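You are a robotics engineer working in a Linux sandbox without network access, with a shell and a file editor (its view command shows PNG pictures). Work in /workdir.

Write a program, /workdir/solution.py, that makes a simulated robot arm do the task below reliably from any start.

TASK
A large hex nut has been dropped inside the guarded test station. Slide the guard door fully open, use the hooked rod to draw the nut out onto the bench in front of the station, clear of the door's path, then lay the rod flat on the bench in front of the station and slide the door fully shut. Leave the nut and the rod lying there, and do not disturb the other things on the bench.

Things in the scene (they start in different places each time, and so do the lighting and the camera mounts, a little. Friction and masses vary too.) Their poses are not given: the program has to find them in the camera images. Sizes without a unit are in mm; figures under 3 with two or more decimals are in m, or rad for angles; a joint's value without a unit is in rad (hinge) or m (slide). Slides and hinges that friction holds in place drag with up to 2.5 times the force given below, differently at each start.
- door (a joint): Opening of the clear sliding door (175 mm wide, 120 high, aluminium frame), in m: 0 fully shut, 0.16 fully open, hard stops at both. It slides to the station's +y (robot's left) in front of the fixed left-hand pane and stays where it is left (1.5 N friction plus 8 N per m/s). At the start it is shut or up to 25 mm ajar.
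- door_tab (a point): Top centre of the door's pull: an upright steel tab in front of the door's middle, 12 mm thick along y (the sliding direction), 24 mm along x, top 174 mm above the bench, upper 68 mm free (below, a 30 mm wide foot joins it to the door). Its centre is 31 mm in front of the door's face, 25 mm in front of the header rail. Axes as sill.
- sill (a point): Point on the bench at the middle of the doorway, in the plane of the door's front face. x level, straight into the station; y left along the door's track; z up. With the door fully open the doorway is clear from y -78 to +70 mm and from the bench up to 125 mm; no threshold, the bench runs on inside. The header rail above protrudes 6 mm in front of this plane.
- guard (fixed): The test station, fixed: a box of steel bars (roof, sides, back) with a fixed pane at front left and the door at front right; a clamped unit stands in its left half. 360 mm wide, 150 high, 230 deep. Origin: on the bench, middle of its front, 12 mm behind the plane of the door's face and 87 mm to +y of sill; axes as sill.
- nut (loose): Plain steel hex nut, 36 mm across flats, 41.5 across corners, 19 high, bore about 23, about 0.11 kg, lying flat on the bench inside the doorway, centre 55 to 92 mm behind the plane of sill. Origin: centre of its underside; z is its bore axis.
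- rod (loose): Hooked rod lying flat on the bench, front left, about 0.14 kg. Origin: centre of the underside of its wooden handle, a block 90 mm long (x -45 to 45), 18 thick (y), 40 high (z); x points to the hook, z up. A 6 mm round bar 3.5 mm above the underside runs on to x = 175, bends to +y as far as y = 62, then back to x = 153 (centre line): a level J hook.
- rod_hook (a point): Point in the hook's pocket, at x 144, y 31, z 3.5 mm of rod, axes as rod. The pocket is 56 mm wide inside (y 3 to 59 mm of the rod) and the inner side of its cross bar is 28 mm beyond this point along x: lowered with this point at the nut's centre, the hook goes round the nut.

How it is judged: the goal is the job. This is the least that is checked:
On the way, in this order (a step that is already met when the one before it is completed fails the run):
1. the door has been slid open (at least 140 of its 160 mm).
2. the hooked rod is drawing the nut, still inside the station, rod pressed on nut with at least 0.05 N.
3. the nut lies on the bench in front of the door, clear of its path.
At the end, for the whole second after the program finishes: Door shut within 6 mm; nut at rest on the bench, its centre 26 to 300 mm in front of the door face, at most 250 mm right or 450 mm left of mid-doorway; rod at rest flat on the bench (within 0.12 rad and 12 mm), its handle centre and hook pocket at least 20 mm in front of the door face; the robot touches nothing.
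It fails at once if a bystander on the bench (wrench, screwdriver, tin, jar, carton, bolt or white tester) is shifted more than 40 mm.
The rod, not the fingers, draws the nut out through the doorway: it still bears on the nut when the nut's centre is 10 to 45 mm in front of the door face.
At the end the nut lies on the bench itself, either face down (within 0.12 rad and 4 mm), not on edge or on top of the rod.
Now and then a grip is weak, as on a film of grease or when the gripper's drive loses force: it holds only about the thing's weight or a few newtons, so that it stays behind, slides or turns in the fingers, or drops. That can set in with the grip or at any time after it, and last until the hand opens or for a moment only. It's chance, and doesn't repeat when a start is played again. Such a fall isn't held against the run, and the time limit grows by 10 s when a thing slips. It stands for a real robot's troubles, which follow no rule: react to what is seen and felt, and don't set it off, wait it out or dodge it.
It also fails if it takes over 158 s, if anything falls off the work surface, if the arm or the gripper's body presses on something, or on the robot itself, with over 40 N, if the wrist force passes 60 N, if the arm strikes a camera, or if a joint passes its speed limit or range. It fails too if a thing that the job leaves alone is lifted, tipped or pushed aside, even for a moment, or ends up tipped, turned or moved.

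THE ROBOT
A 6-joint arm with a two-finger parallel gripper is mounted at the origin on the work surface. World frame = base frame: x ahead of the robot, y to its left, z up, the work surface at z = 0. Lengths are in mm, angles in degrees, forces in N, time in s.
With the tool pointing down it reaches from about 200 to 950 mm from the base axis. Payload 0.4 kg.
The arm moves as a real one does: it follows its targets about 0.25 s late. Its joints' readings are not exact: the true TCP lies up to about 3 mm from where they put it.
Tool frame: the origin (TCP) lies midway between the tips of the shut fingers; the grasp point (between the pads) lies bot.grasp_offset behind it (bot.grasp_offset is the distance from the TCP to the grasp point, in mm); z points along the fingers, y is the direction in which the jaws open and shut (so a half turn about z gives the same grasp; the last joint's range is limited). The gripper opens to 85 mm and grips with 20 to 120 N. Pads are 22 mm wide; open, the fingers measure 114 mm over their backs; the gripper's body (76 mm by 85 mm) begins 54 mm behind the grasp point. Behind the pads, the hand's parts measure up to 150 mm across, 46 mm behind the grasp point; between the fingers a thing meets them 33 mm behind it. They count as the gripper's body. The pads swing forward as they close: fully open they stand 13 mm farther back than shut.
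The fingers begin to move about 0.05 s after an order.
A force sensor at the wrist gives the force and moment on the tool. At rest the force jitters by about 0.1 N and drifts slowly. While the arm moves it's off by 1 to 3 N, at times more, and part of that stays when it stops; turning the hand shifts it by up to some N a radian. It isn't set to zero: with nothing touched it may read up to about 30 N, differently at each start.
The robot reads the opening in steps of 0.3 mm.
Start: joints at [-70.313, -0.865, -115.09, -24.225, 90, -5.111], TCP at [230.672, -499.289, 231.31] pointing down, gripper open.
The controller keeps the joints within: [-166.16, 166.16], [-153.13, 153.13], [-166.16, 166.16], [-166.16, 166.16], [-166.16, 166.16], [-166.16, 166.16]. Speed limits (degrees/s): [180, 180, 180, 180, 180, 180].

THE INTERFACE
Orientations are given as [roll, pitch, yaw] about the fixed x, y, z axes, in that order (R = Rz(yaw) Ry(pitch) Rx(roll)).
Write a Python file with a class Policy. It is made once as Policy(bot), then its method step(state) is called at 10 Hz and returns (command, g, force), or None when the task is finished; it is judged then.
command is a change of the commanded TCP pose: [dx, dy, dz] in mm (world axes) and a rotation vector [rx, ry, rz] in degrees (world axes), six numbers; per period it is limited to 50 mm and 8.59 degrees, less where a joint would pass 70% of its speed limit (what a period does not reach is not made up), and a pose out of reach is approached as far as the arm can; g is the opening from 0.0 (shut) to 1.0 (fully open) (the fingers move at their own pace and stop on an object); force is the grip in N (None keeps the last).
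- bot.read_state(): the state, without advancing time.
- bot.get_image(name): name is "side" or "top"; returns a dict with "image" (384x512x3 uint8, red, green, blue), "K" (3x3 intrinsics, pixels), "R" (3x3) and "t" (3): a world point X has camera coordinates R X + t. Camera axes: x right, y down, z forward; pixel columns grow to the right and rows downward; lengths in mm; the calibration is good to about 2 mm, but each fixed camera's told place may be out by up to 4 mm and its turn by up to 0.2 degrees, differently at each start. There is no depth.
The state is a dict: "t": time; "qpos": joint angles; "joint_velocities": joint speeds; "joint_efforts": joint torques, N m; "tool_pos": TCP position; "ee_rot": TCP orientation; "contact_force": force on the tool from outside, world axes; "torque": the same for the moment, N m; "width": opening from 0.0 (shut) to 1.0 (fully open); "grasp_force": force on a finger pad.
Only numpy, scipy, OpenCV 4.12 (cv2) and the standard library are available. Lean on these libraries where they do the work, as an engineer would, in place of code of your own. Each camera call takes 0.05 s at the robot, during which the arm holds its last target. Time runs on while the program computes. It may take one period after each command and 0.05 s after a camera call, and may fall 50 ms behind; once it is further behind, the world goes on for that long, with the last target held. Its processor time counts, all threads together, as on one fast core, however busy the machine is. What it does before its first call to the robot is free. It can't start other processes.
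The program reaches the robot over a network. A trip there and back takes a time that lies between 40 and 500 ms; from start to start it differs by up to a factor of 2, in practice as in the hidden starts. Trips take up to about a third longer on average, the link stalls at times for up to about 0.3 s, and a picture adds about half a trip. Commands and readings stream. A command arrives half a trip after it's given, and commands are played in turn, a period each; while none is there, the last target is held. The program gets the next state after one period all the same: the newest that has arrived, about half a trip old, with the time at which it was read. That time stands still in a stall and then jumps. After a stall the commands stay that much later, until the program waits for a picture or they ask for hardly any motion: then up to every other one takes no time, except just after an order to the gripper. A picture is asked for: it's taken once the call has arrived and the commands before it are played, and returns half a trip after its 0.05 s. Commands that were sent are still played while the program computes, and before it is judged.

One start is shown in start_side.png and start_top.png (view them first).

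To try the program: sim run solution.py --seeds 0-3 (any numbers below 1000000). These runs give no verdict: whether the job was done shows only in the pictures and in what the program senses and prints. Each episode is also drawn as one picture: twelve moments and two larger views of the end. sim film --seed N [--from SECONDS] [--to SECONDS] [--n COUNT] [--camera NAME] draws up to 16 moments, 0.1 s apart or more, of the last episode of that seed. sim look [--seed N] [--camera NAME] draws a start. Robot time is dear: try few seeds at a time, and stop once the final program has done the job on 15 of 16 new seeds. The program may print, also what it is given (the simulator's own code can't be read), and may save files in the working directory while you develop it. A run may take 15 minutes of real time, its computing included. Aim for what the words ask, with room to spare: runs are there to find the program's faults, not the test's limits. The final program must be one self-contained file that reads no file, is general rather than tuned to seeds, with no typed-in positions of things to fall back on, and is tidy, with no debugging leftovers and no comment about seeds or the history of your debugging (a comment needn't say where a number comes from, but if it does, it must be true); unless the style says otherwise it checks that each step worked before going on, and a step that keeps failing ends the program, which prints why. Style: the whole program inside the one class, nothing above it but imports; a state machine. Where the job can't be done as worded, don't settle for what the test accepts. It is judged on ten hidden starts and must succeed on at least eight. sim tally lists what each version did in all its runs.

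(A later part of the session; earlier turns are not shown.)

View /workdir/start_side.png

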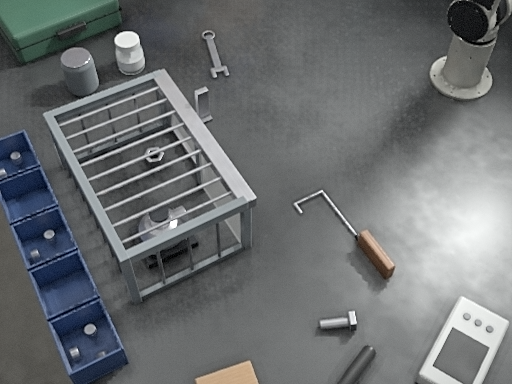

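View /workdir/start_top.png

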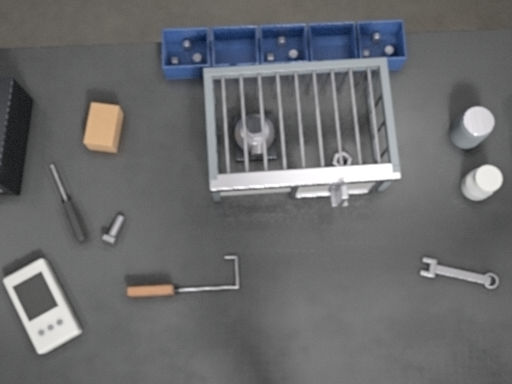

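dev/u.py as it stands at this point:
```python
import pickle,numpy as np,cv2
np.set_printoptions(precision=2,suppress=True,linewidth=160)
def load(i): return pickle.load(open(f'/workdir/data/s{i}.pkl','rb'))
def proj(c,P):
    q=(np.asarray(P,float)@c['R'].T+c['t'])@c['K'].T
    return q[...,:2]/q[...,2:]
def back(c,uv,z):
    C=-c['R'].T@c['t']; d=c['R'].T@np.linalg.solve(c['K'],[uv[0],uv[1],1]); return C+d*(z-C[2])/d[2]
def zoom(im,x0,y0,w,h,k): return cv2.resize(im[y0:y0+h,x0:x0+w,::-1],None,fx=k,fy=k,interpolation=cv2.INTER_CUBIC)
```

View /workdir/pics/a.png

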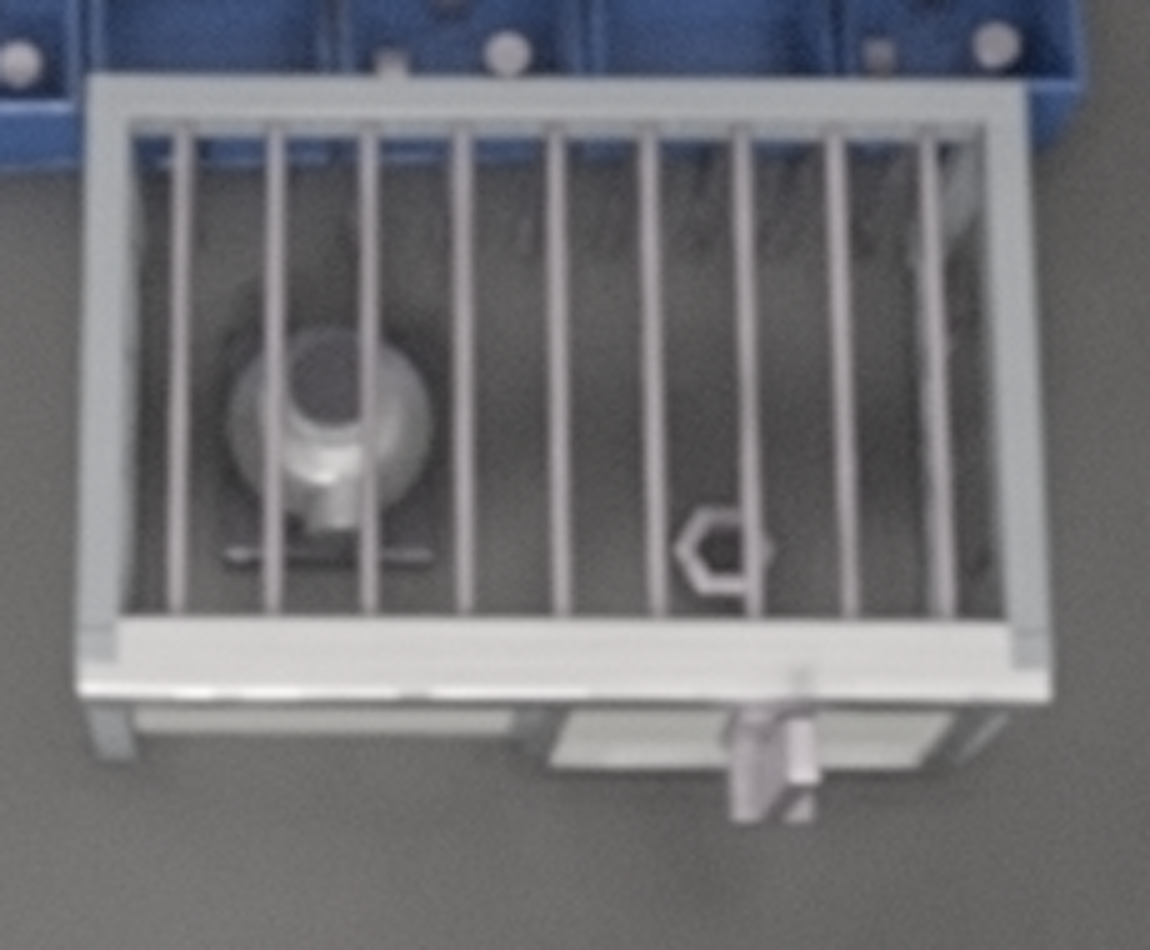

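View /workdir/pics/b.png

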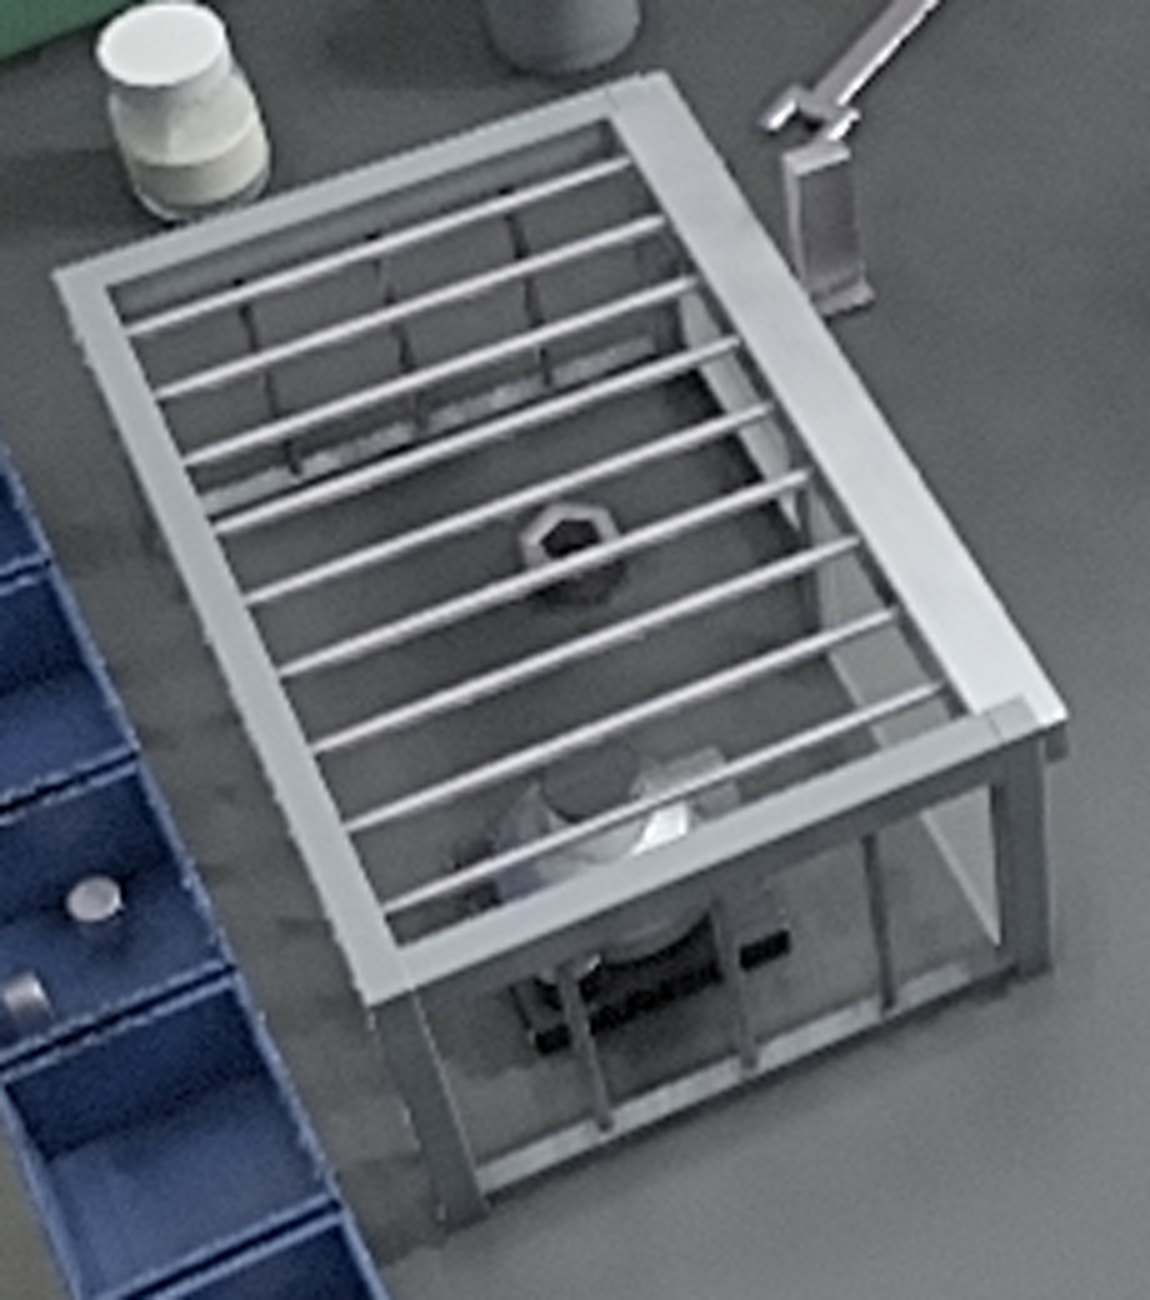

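```bash
cd /workdir/dev; cat >> u.py <<'E'
def rect(c,z,xr,yr,res=1.0,pose=(0,0,0),img=None):
    xs=np.arange(xr[1],xr[0],-res);ys=np.arange(yr[1],yr[0],-res)
    X,Y=np.meshgrid(xs,ys,indexing='ij');co,si=np.cos(pose[2]),np.sin(pose[2])
    P=np.stack([pose[0]+co*X-si*Y,pose[1]+si*X+co*Y,X*0+z],-1)
    uv=proj(c,P).astype(np.float32)
    return cv2.remap(c['image'] if img is None else img,uv[...,0],uv[...,1],cv2.INTER_CUBIC)
E
python3 - <<'E'
from u import *
d=load(6)
for n,(x0,y0),pts in (('top',(190,40),[(88,73),(1028,85),(1052,700),(77,697),(801,720),(803,783)]),('side',(30,55),[(368,1005),(52,273),(665,72),(1068,715),(785,158),(848,147)])):
  for p in pts: print(n,back(d[n][0],(x0+(p[0]+.5)/5-.5,y0+(p[1]+.5)/5-.5),150 if pts.index(p)<4 else 174))
o=[rect(d[n][0],150,(450,800),(-250,250),.5)[:,:,::-1] for n in('top','side')]
cv2.imwrite('../pics/a.png',np.vstack(o))
E
```

View /workdir/pics/a.png

```text
top [884.94 151.9  150.  ]
top [ 872.83 -210.61  150.  ]
top [ 628.07 -201.45  150.  ]
top [636.69 158.13 150.  ]
top [ 616.47 -103.84  174.  ]
top [ 593.2  -103.21  174.  ]
side [883.27 153.7  150.  ]
side [ 872.34 -207.44  150.  ]
side [ 627.18 -196.46  150.  ]
side [638.82 161.51 150.  ]
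side [ 615.63 -104.44  174.  ]
side [592.43 -98.18 174.  ]
```

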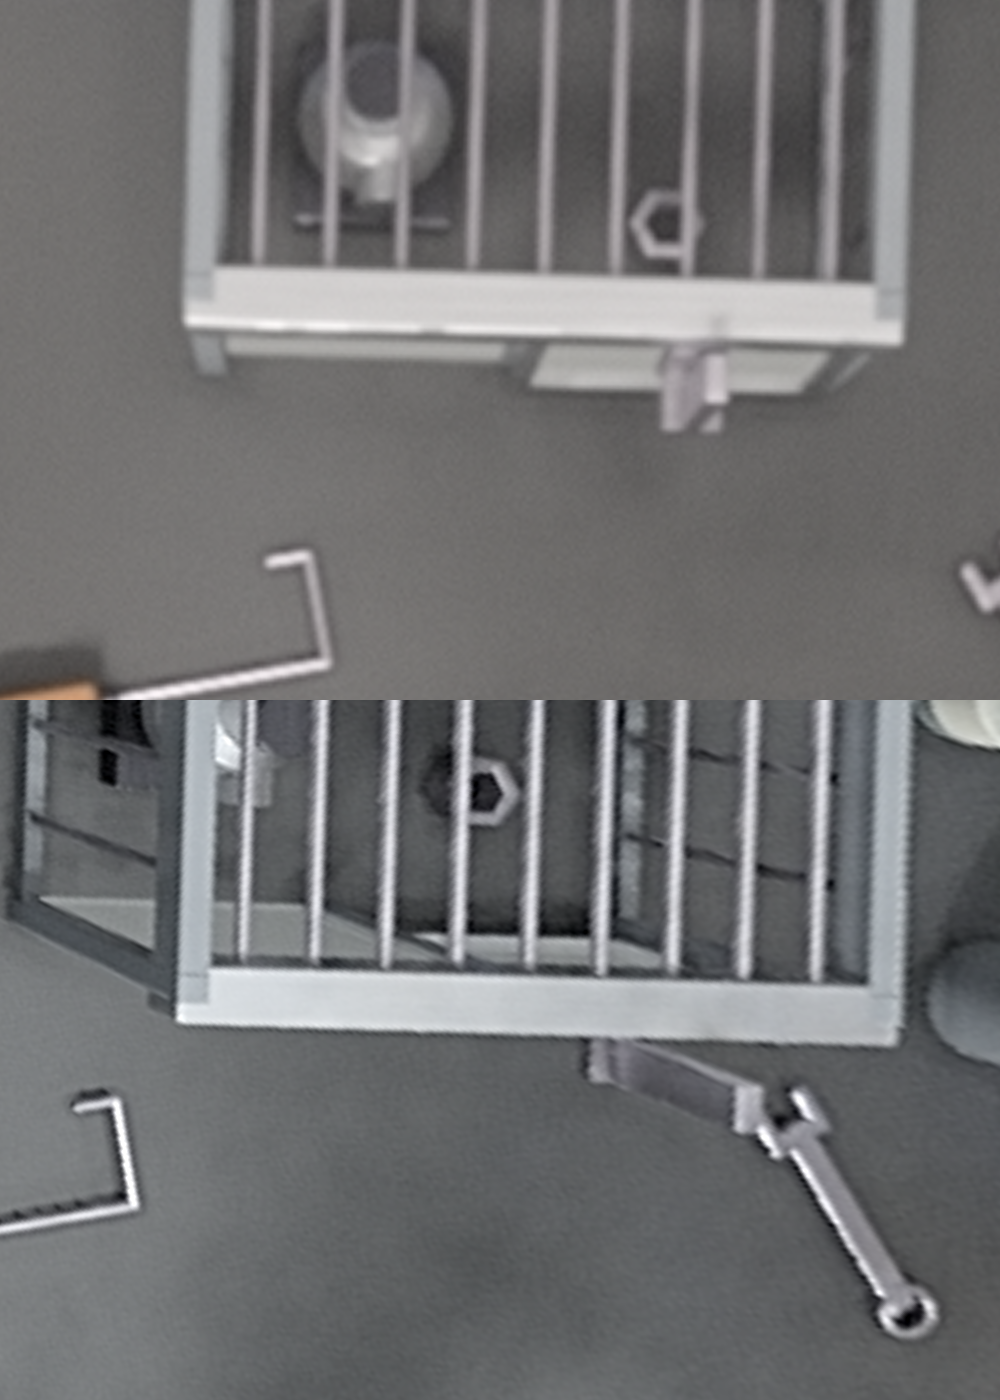

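```bash
cd /workdir/dev; cat > st.py <<'E'
from u import *
from scipy import optimize, ndimage
import time
def gray(c): return c['image'].astype(np.float32).mean(2)
def place(pose,P):
    co,si=np.cos(pose[2]),np.sin(pose[2]);P=np.asarray(P,float)
    return np.stack([pose[0]+co*P[...,0]-si*P[...,1],pose[1]+si*P[...,0]+co*P[...,1],P[...,2]],-1)
def samp(c,g,P):
    uv=proj(c,P); return ndimage.map_coordinates(g,[uv[...,1],uv[...,0]],order=1,mode='nearest')
def roof(x,y):
    ins=(x>-18)&(x<230)&(abs(y)<180)
    return ins&((x<12)|(x>215)|(abs(y)>165)|(abs((y+18)%36-18)<3.1))
def coarse(c):
    res=3;g=np.log(gray(c)+10)
    xs=np.arange(-30,243,res);ys=np.arange(-192,193,res)
    X,Y=np.meshgrid(xs,ys,indexing='ij');T=roof(X,Y).astype(np.float32)
    hp=lambda a:cv2.GaussianBlur(a,(0,0),.8)-cv2.GaussianBlur(a,(0,0),6)
    T=hp(T);best=(-1,)
    gx=np.arange(300,1100,res);gy=np.arange(-550,550,res);GX,GY=np.meshgrid(gx,gy,indexing='ij')
    for a in np.radians(np.arange(-24,25,2)):
        uv=proj(c,place((0,0,a),np.stack([GX,GY,GX*0+149],-1))).astype(np.float32)
        im=hp(cv2.remap(g,uv[...,0],uv[...,1],cv2.INTER_LINEAR,borderMode=cv2.BORDER_REPLICATE))
        _,m,_,(j,i)=cv2.minMaxLoc(cv2.matchTemplate(im,T,cv2.TM_CCOEFF_NORMED))
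        if m>best[0]: best=(m,*place((0,0,a),[gx[i]-xs[0],gy[j]-ys[0],0])[:2],a)
    return best
def edges():
    I=[];O=[]
    def add(a,b,n,d=2.):
        P=np.linspace(a,b,40);n=np.array(n,float)
        I.append(P-n*d);O.append(P+n*d)
    add((-18,-170,150),(-18,170,150),(-1,0,0));add((12,-160,150),(12,160,150),(1,0,0))
    add((230,-170,150),(230,170,150),(1,0,0))
    for s in(1,-1): add((0,s*180,150),(220,s*180,150),(0,s,0))
    return np.vstack(I),np.vstack(O)
def fine(c,p0):
    g=cv2.GaussianBlur(np.log(gray(c)+10),(0,0),.7);I,O=edges()
    f=lambda p:-(samp(c,g,place(p*[1,1,.005],I))-samp(c,g,place(p*[1,1,.005],O))).mean()
    x=np.array(p0)/[1,1,.005]
    r=optimize.minimize(f,x,method='Nelder-Mead',options=dict(initial_simplex=x+np.vstack([np.zeros(3),np.eye(3)*2]),xatol=.05,fatol=1e-4))
    return r.x*[1,1,.005],-r.fun
if __name__=='__main__':
  acc={'top':[],'side':[]};poses={}
  for i in range(16):
    d=load(i);t=time.time();b=coarse(d['top'][0]);t=time.time()-t
    o=[fine(d[n][0],b[1:]) for n in('top','side')];poses[i]=[o[0][0],o[1][0]]
    print(i,'%.2f %.2fs'%(b[0],t),o[0][0]*[1,1,57.3],(o[1][0]-o[0][0])*[1,1,57.3],round(o[0][1],2),round(o[1][1],2))
    for k,n in enumerate(acc): acc[n].append(rect(d[n][0],150,(-80,250),(-200,200),.5,o[k][0]).astype(float))
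  pickle.dump(poses,open('poses.pkl','wb'))
  M=[np.mean(acc[n],0) for n in acc]
  cv2.imwrite('../pics/a.png',np.hstack(M)[:,:,::-1])
  for m in M:
    m=m.mean(2);py=m[120:400].mean(0);ys=200-.5*np.arange(800)
    from scipy.signal import find_peaks
    print('bars',ys[find_peaks(py,prominence=25)[0]]);print('yedges',ys[find_peaks(abs(np.gradient(py)),height=3)[0]])
    px=m[:,100:400].mean(1);xs=250-.5*np.arange(660);print('xedges',xs[find_peaks(abs(np.gradient(px)),height=2)[0]])
E
python3 st.py
```

View /workdir/pics/a.png

```text
0 0.73 0.20s [655.36 -32.85  -6.71] [-0.35  2.78  0.14] 0.41 0.37
1 0.74 0.16s [626.81  49.44  -1.63] [ 2.   -4.57  0.05] 0.37 0.41
2 0.83 0.16s [640.06 -27.34  -5.63] [ 1.17  3.27 -0.17] 0.43 0.39
3 0.83 0.16s [631.07 -39.67   1.2 ] [ 1.62  3.81 -0.13] 0.44 0.42
4 0.75 0.16s [644.06 -18.25  -3.99] [3.15 0.02 0.2 ] 0.4 0.48
5 0.68 0.15s [662.21  42.63  -3.1 ] [2.29 0.29 0.26] 0.36 0.46
6 0.80 0.16s [650.62 -22.24  -1.56] [-0.75  3.09 -0.22] 0.37 0.52
7 0.74 0.16s [653.65  53.68  -3.67] [1.89 1.83 0.15] 0.37 0.46
8 0.79 0.15s [640.35  65.73   3.87] [-1.8  -3.15  0.11] 0.4 0.49
9 0.79 0.16s [668.78 -27.1    3.75] [-2.02  5.31  0.43] 0.37 0.33
10 0.71 0.16s [666.01 -39.16  -4.78] [5.59 2.85 0.04] 0.36 0.35
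11 0.78 0.16s [626.97   1.32  -6.57] [-2.31 -0.96  0.29] 0.36 0.19
12 0.83 0.16s [636.78  66.06  -4.37] [ 3.12 -4.81  0.18] 0.41 0.45
13 0.82 0.16s [669.21  52.97  -3.4 ] [-6.02  6.55  0.19] 0.34 0.42
14 0.70 0.16s [664.72 -14.94   5.03] [ 4.12 -5.72  0.09] 0.39 0.55
15 0.80 0.16s [657.86  44.61  -6.25] [-0.19 -0.3   0.02] 0.32 0.5
bars [ 175.   143.5  107.5   72.    36.     0.5  -35.5  -71.  -107.  -142.5 -169.5]
yedges [ 180.5  164.   146.5  140.   111.   104.5   75.    69.    39.5   33.     3.5   -3.   -32.   -38.5  -68.   -74.5 -103.5 -110.  -139.5 -145.5 -164.5 -180.5]
xedges [228.5 212.  203.5  12.5 -18.  -23.  -29.5]
bars [ 167.5  148.   112.    76.5   41.     5.   -30.5  -66.  -102.  -137.5 -176.5]
yedges [ 192.   180.5  164.5  153.5  150.   145.5  114.5  109.5  105.5   79.    74.    69.5   43.5   38.    34.     8.     2.5   -2.   -27.5  -33.5  -38.   -63.5
  -69.   -74.   -99.  -104.5 -109.5 -134.5 -140.5 -145.5 -164.  -180.5]
xedges [232.  228.5 224.5 212.5 210.   39.   24.5  18.   12.    8.5  -5.  -17.  -20. ]
[ WARN:0@4.321] global loadsave.cpp:1063 imwrite_ Unsupported depth image for selected encoder is fallbacked to CV_8U.
```

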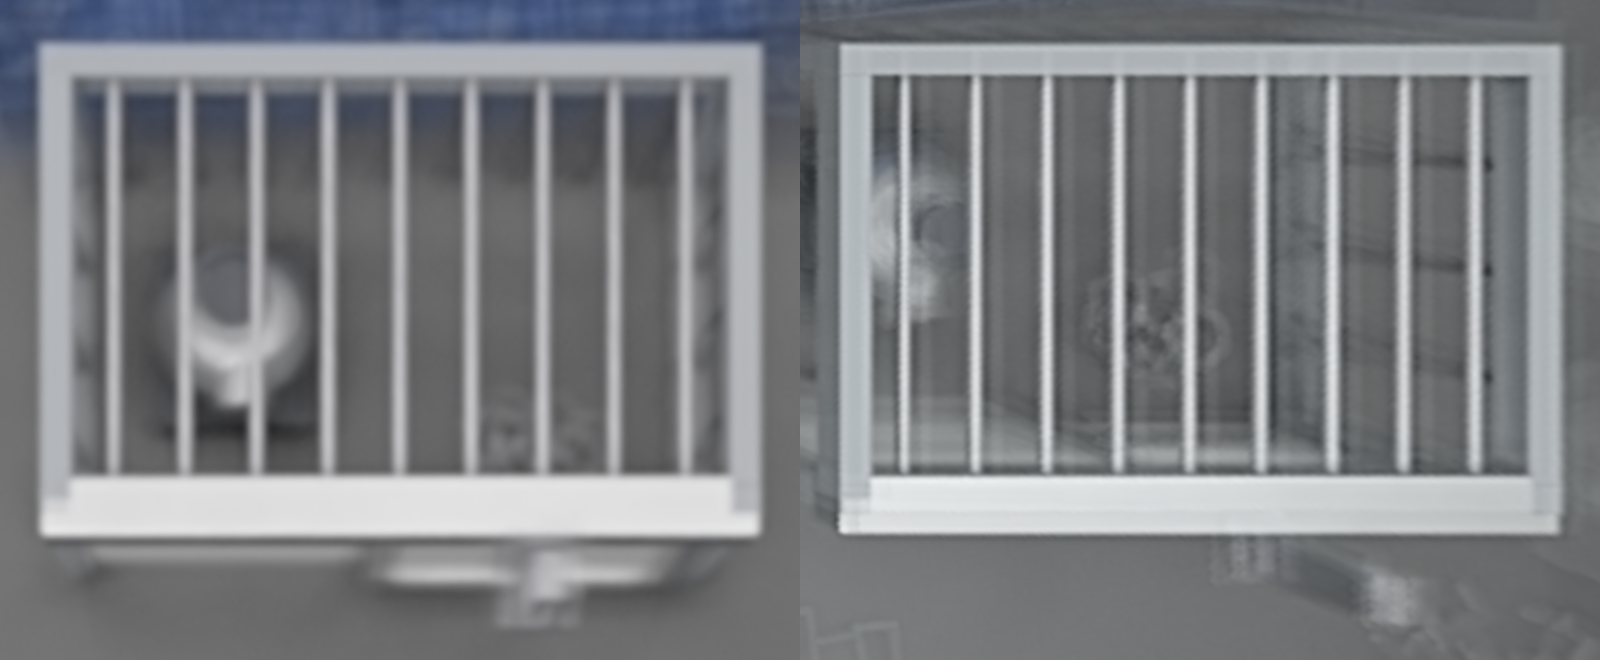

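```bash
cd /workdir/dev; python3 - <<'E'
from u import *
P=pickle.load(open('poses.pkl','rb'))
rows=[]
for h in range(2):
 for k,n in enumerate(('top','side')):
  rows.append(np.hstack([rect(load(i)[n][0],174,(-80,0),(-130,-30),.45,P[i][k]) for i in range(h*8,h*8+8)]))
 for k,n in enumerate(('top','side')):
  rows.append(np.hstack([rect(load(i)[n][0],19,(10,115),(-137,-37),.45,P[i][k]) for i in range(h*8,h*8+8)]))
cv2.imwrite('../pics/a.png',np.vstack(rows)[:,:,::-1])
rows=[]
for h in range(4):
 for k,n in enumerate(('top','side')):
  rows.append(np.hstack([rect(load(i)[n][0],3.5,(370,560),(50,380),.7) for i in range(h*4,h*4+4)]))
cv2.imwrite('../pics/b.png',np.vstack(rows)[:,:,::-1])
E
```

View /workdir/pics/a.png

View /workdir/pics/b.png

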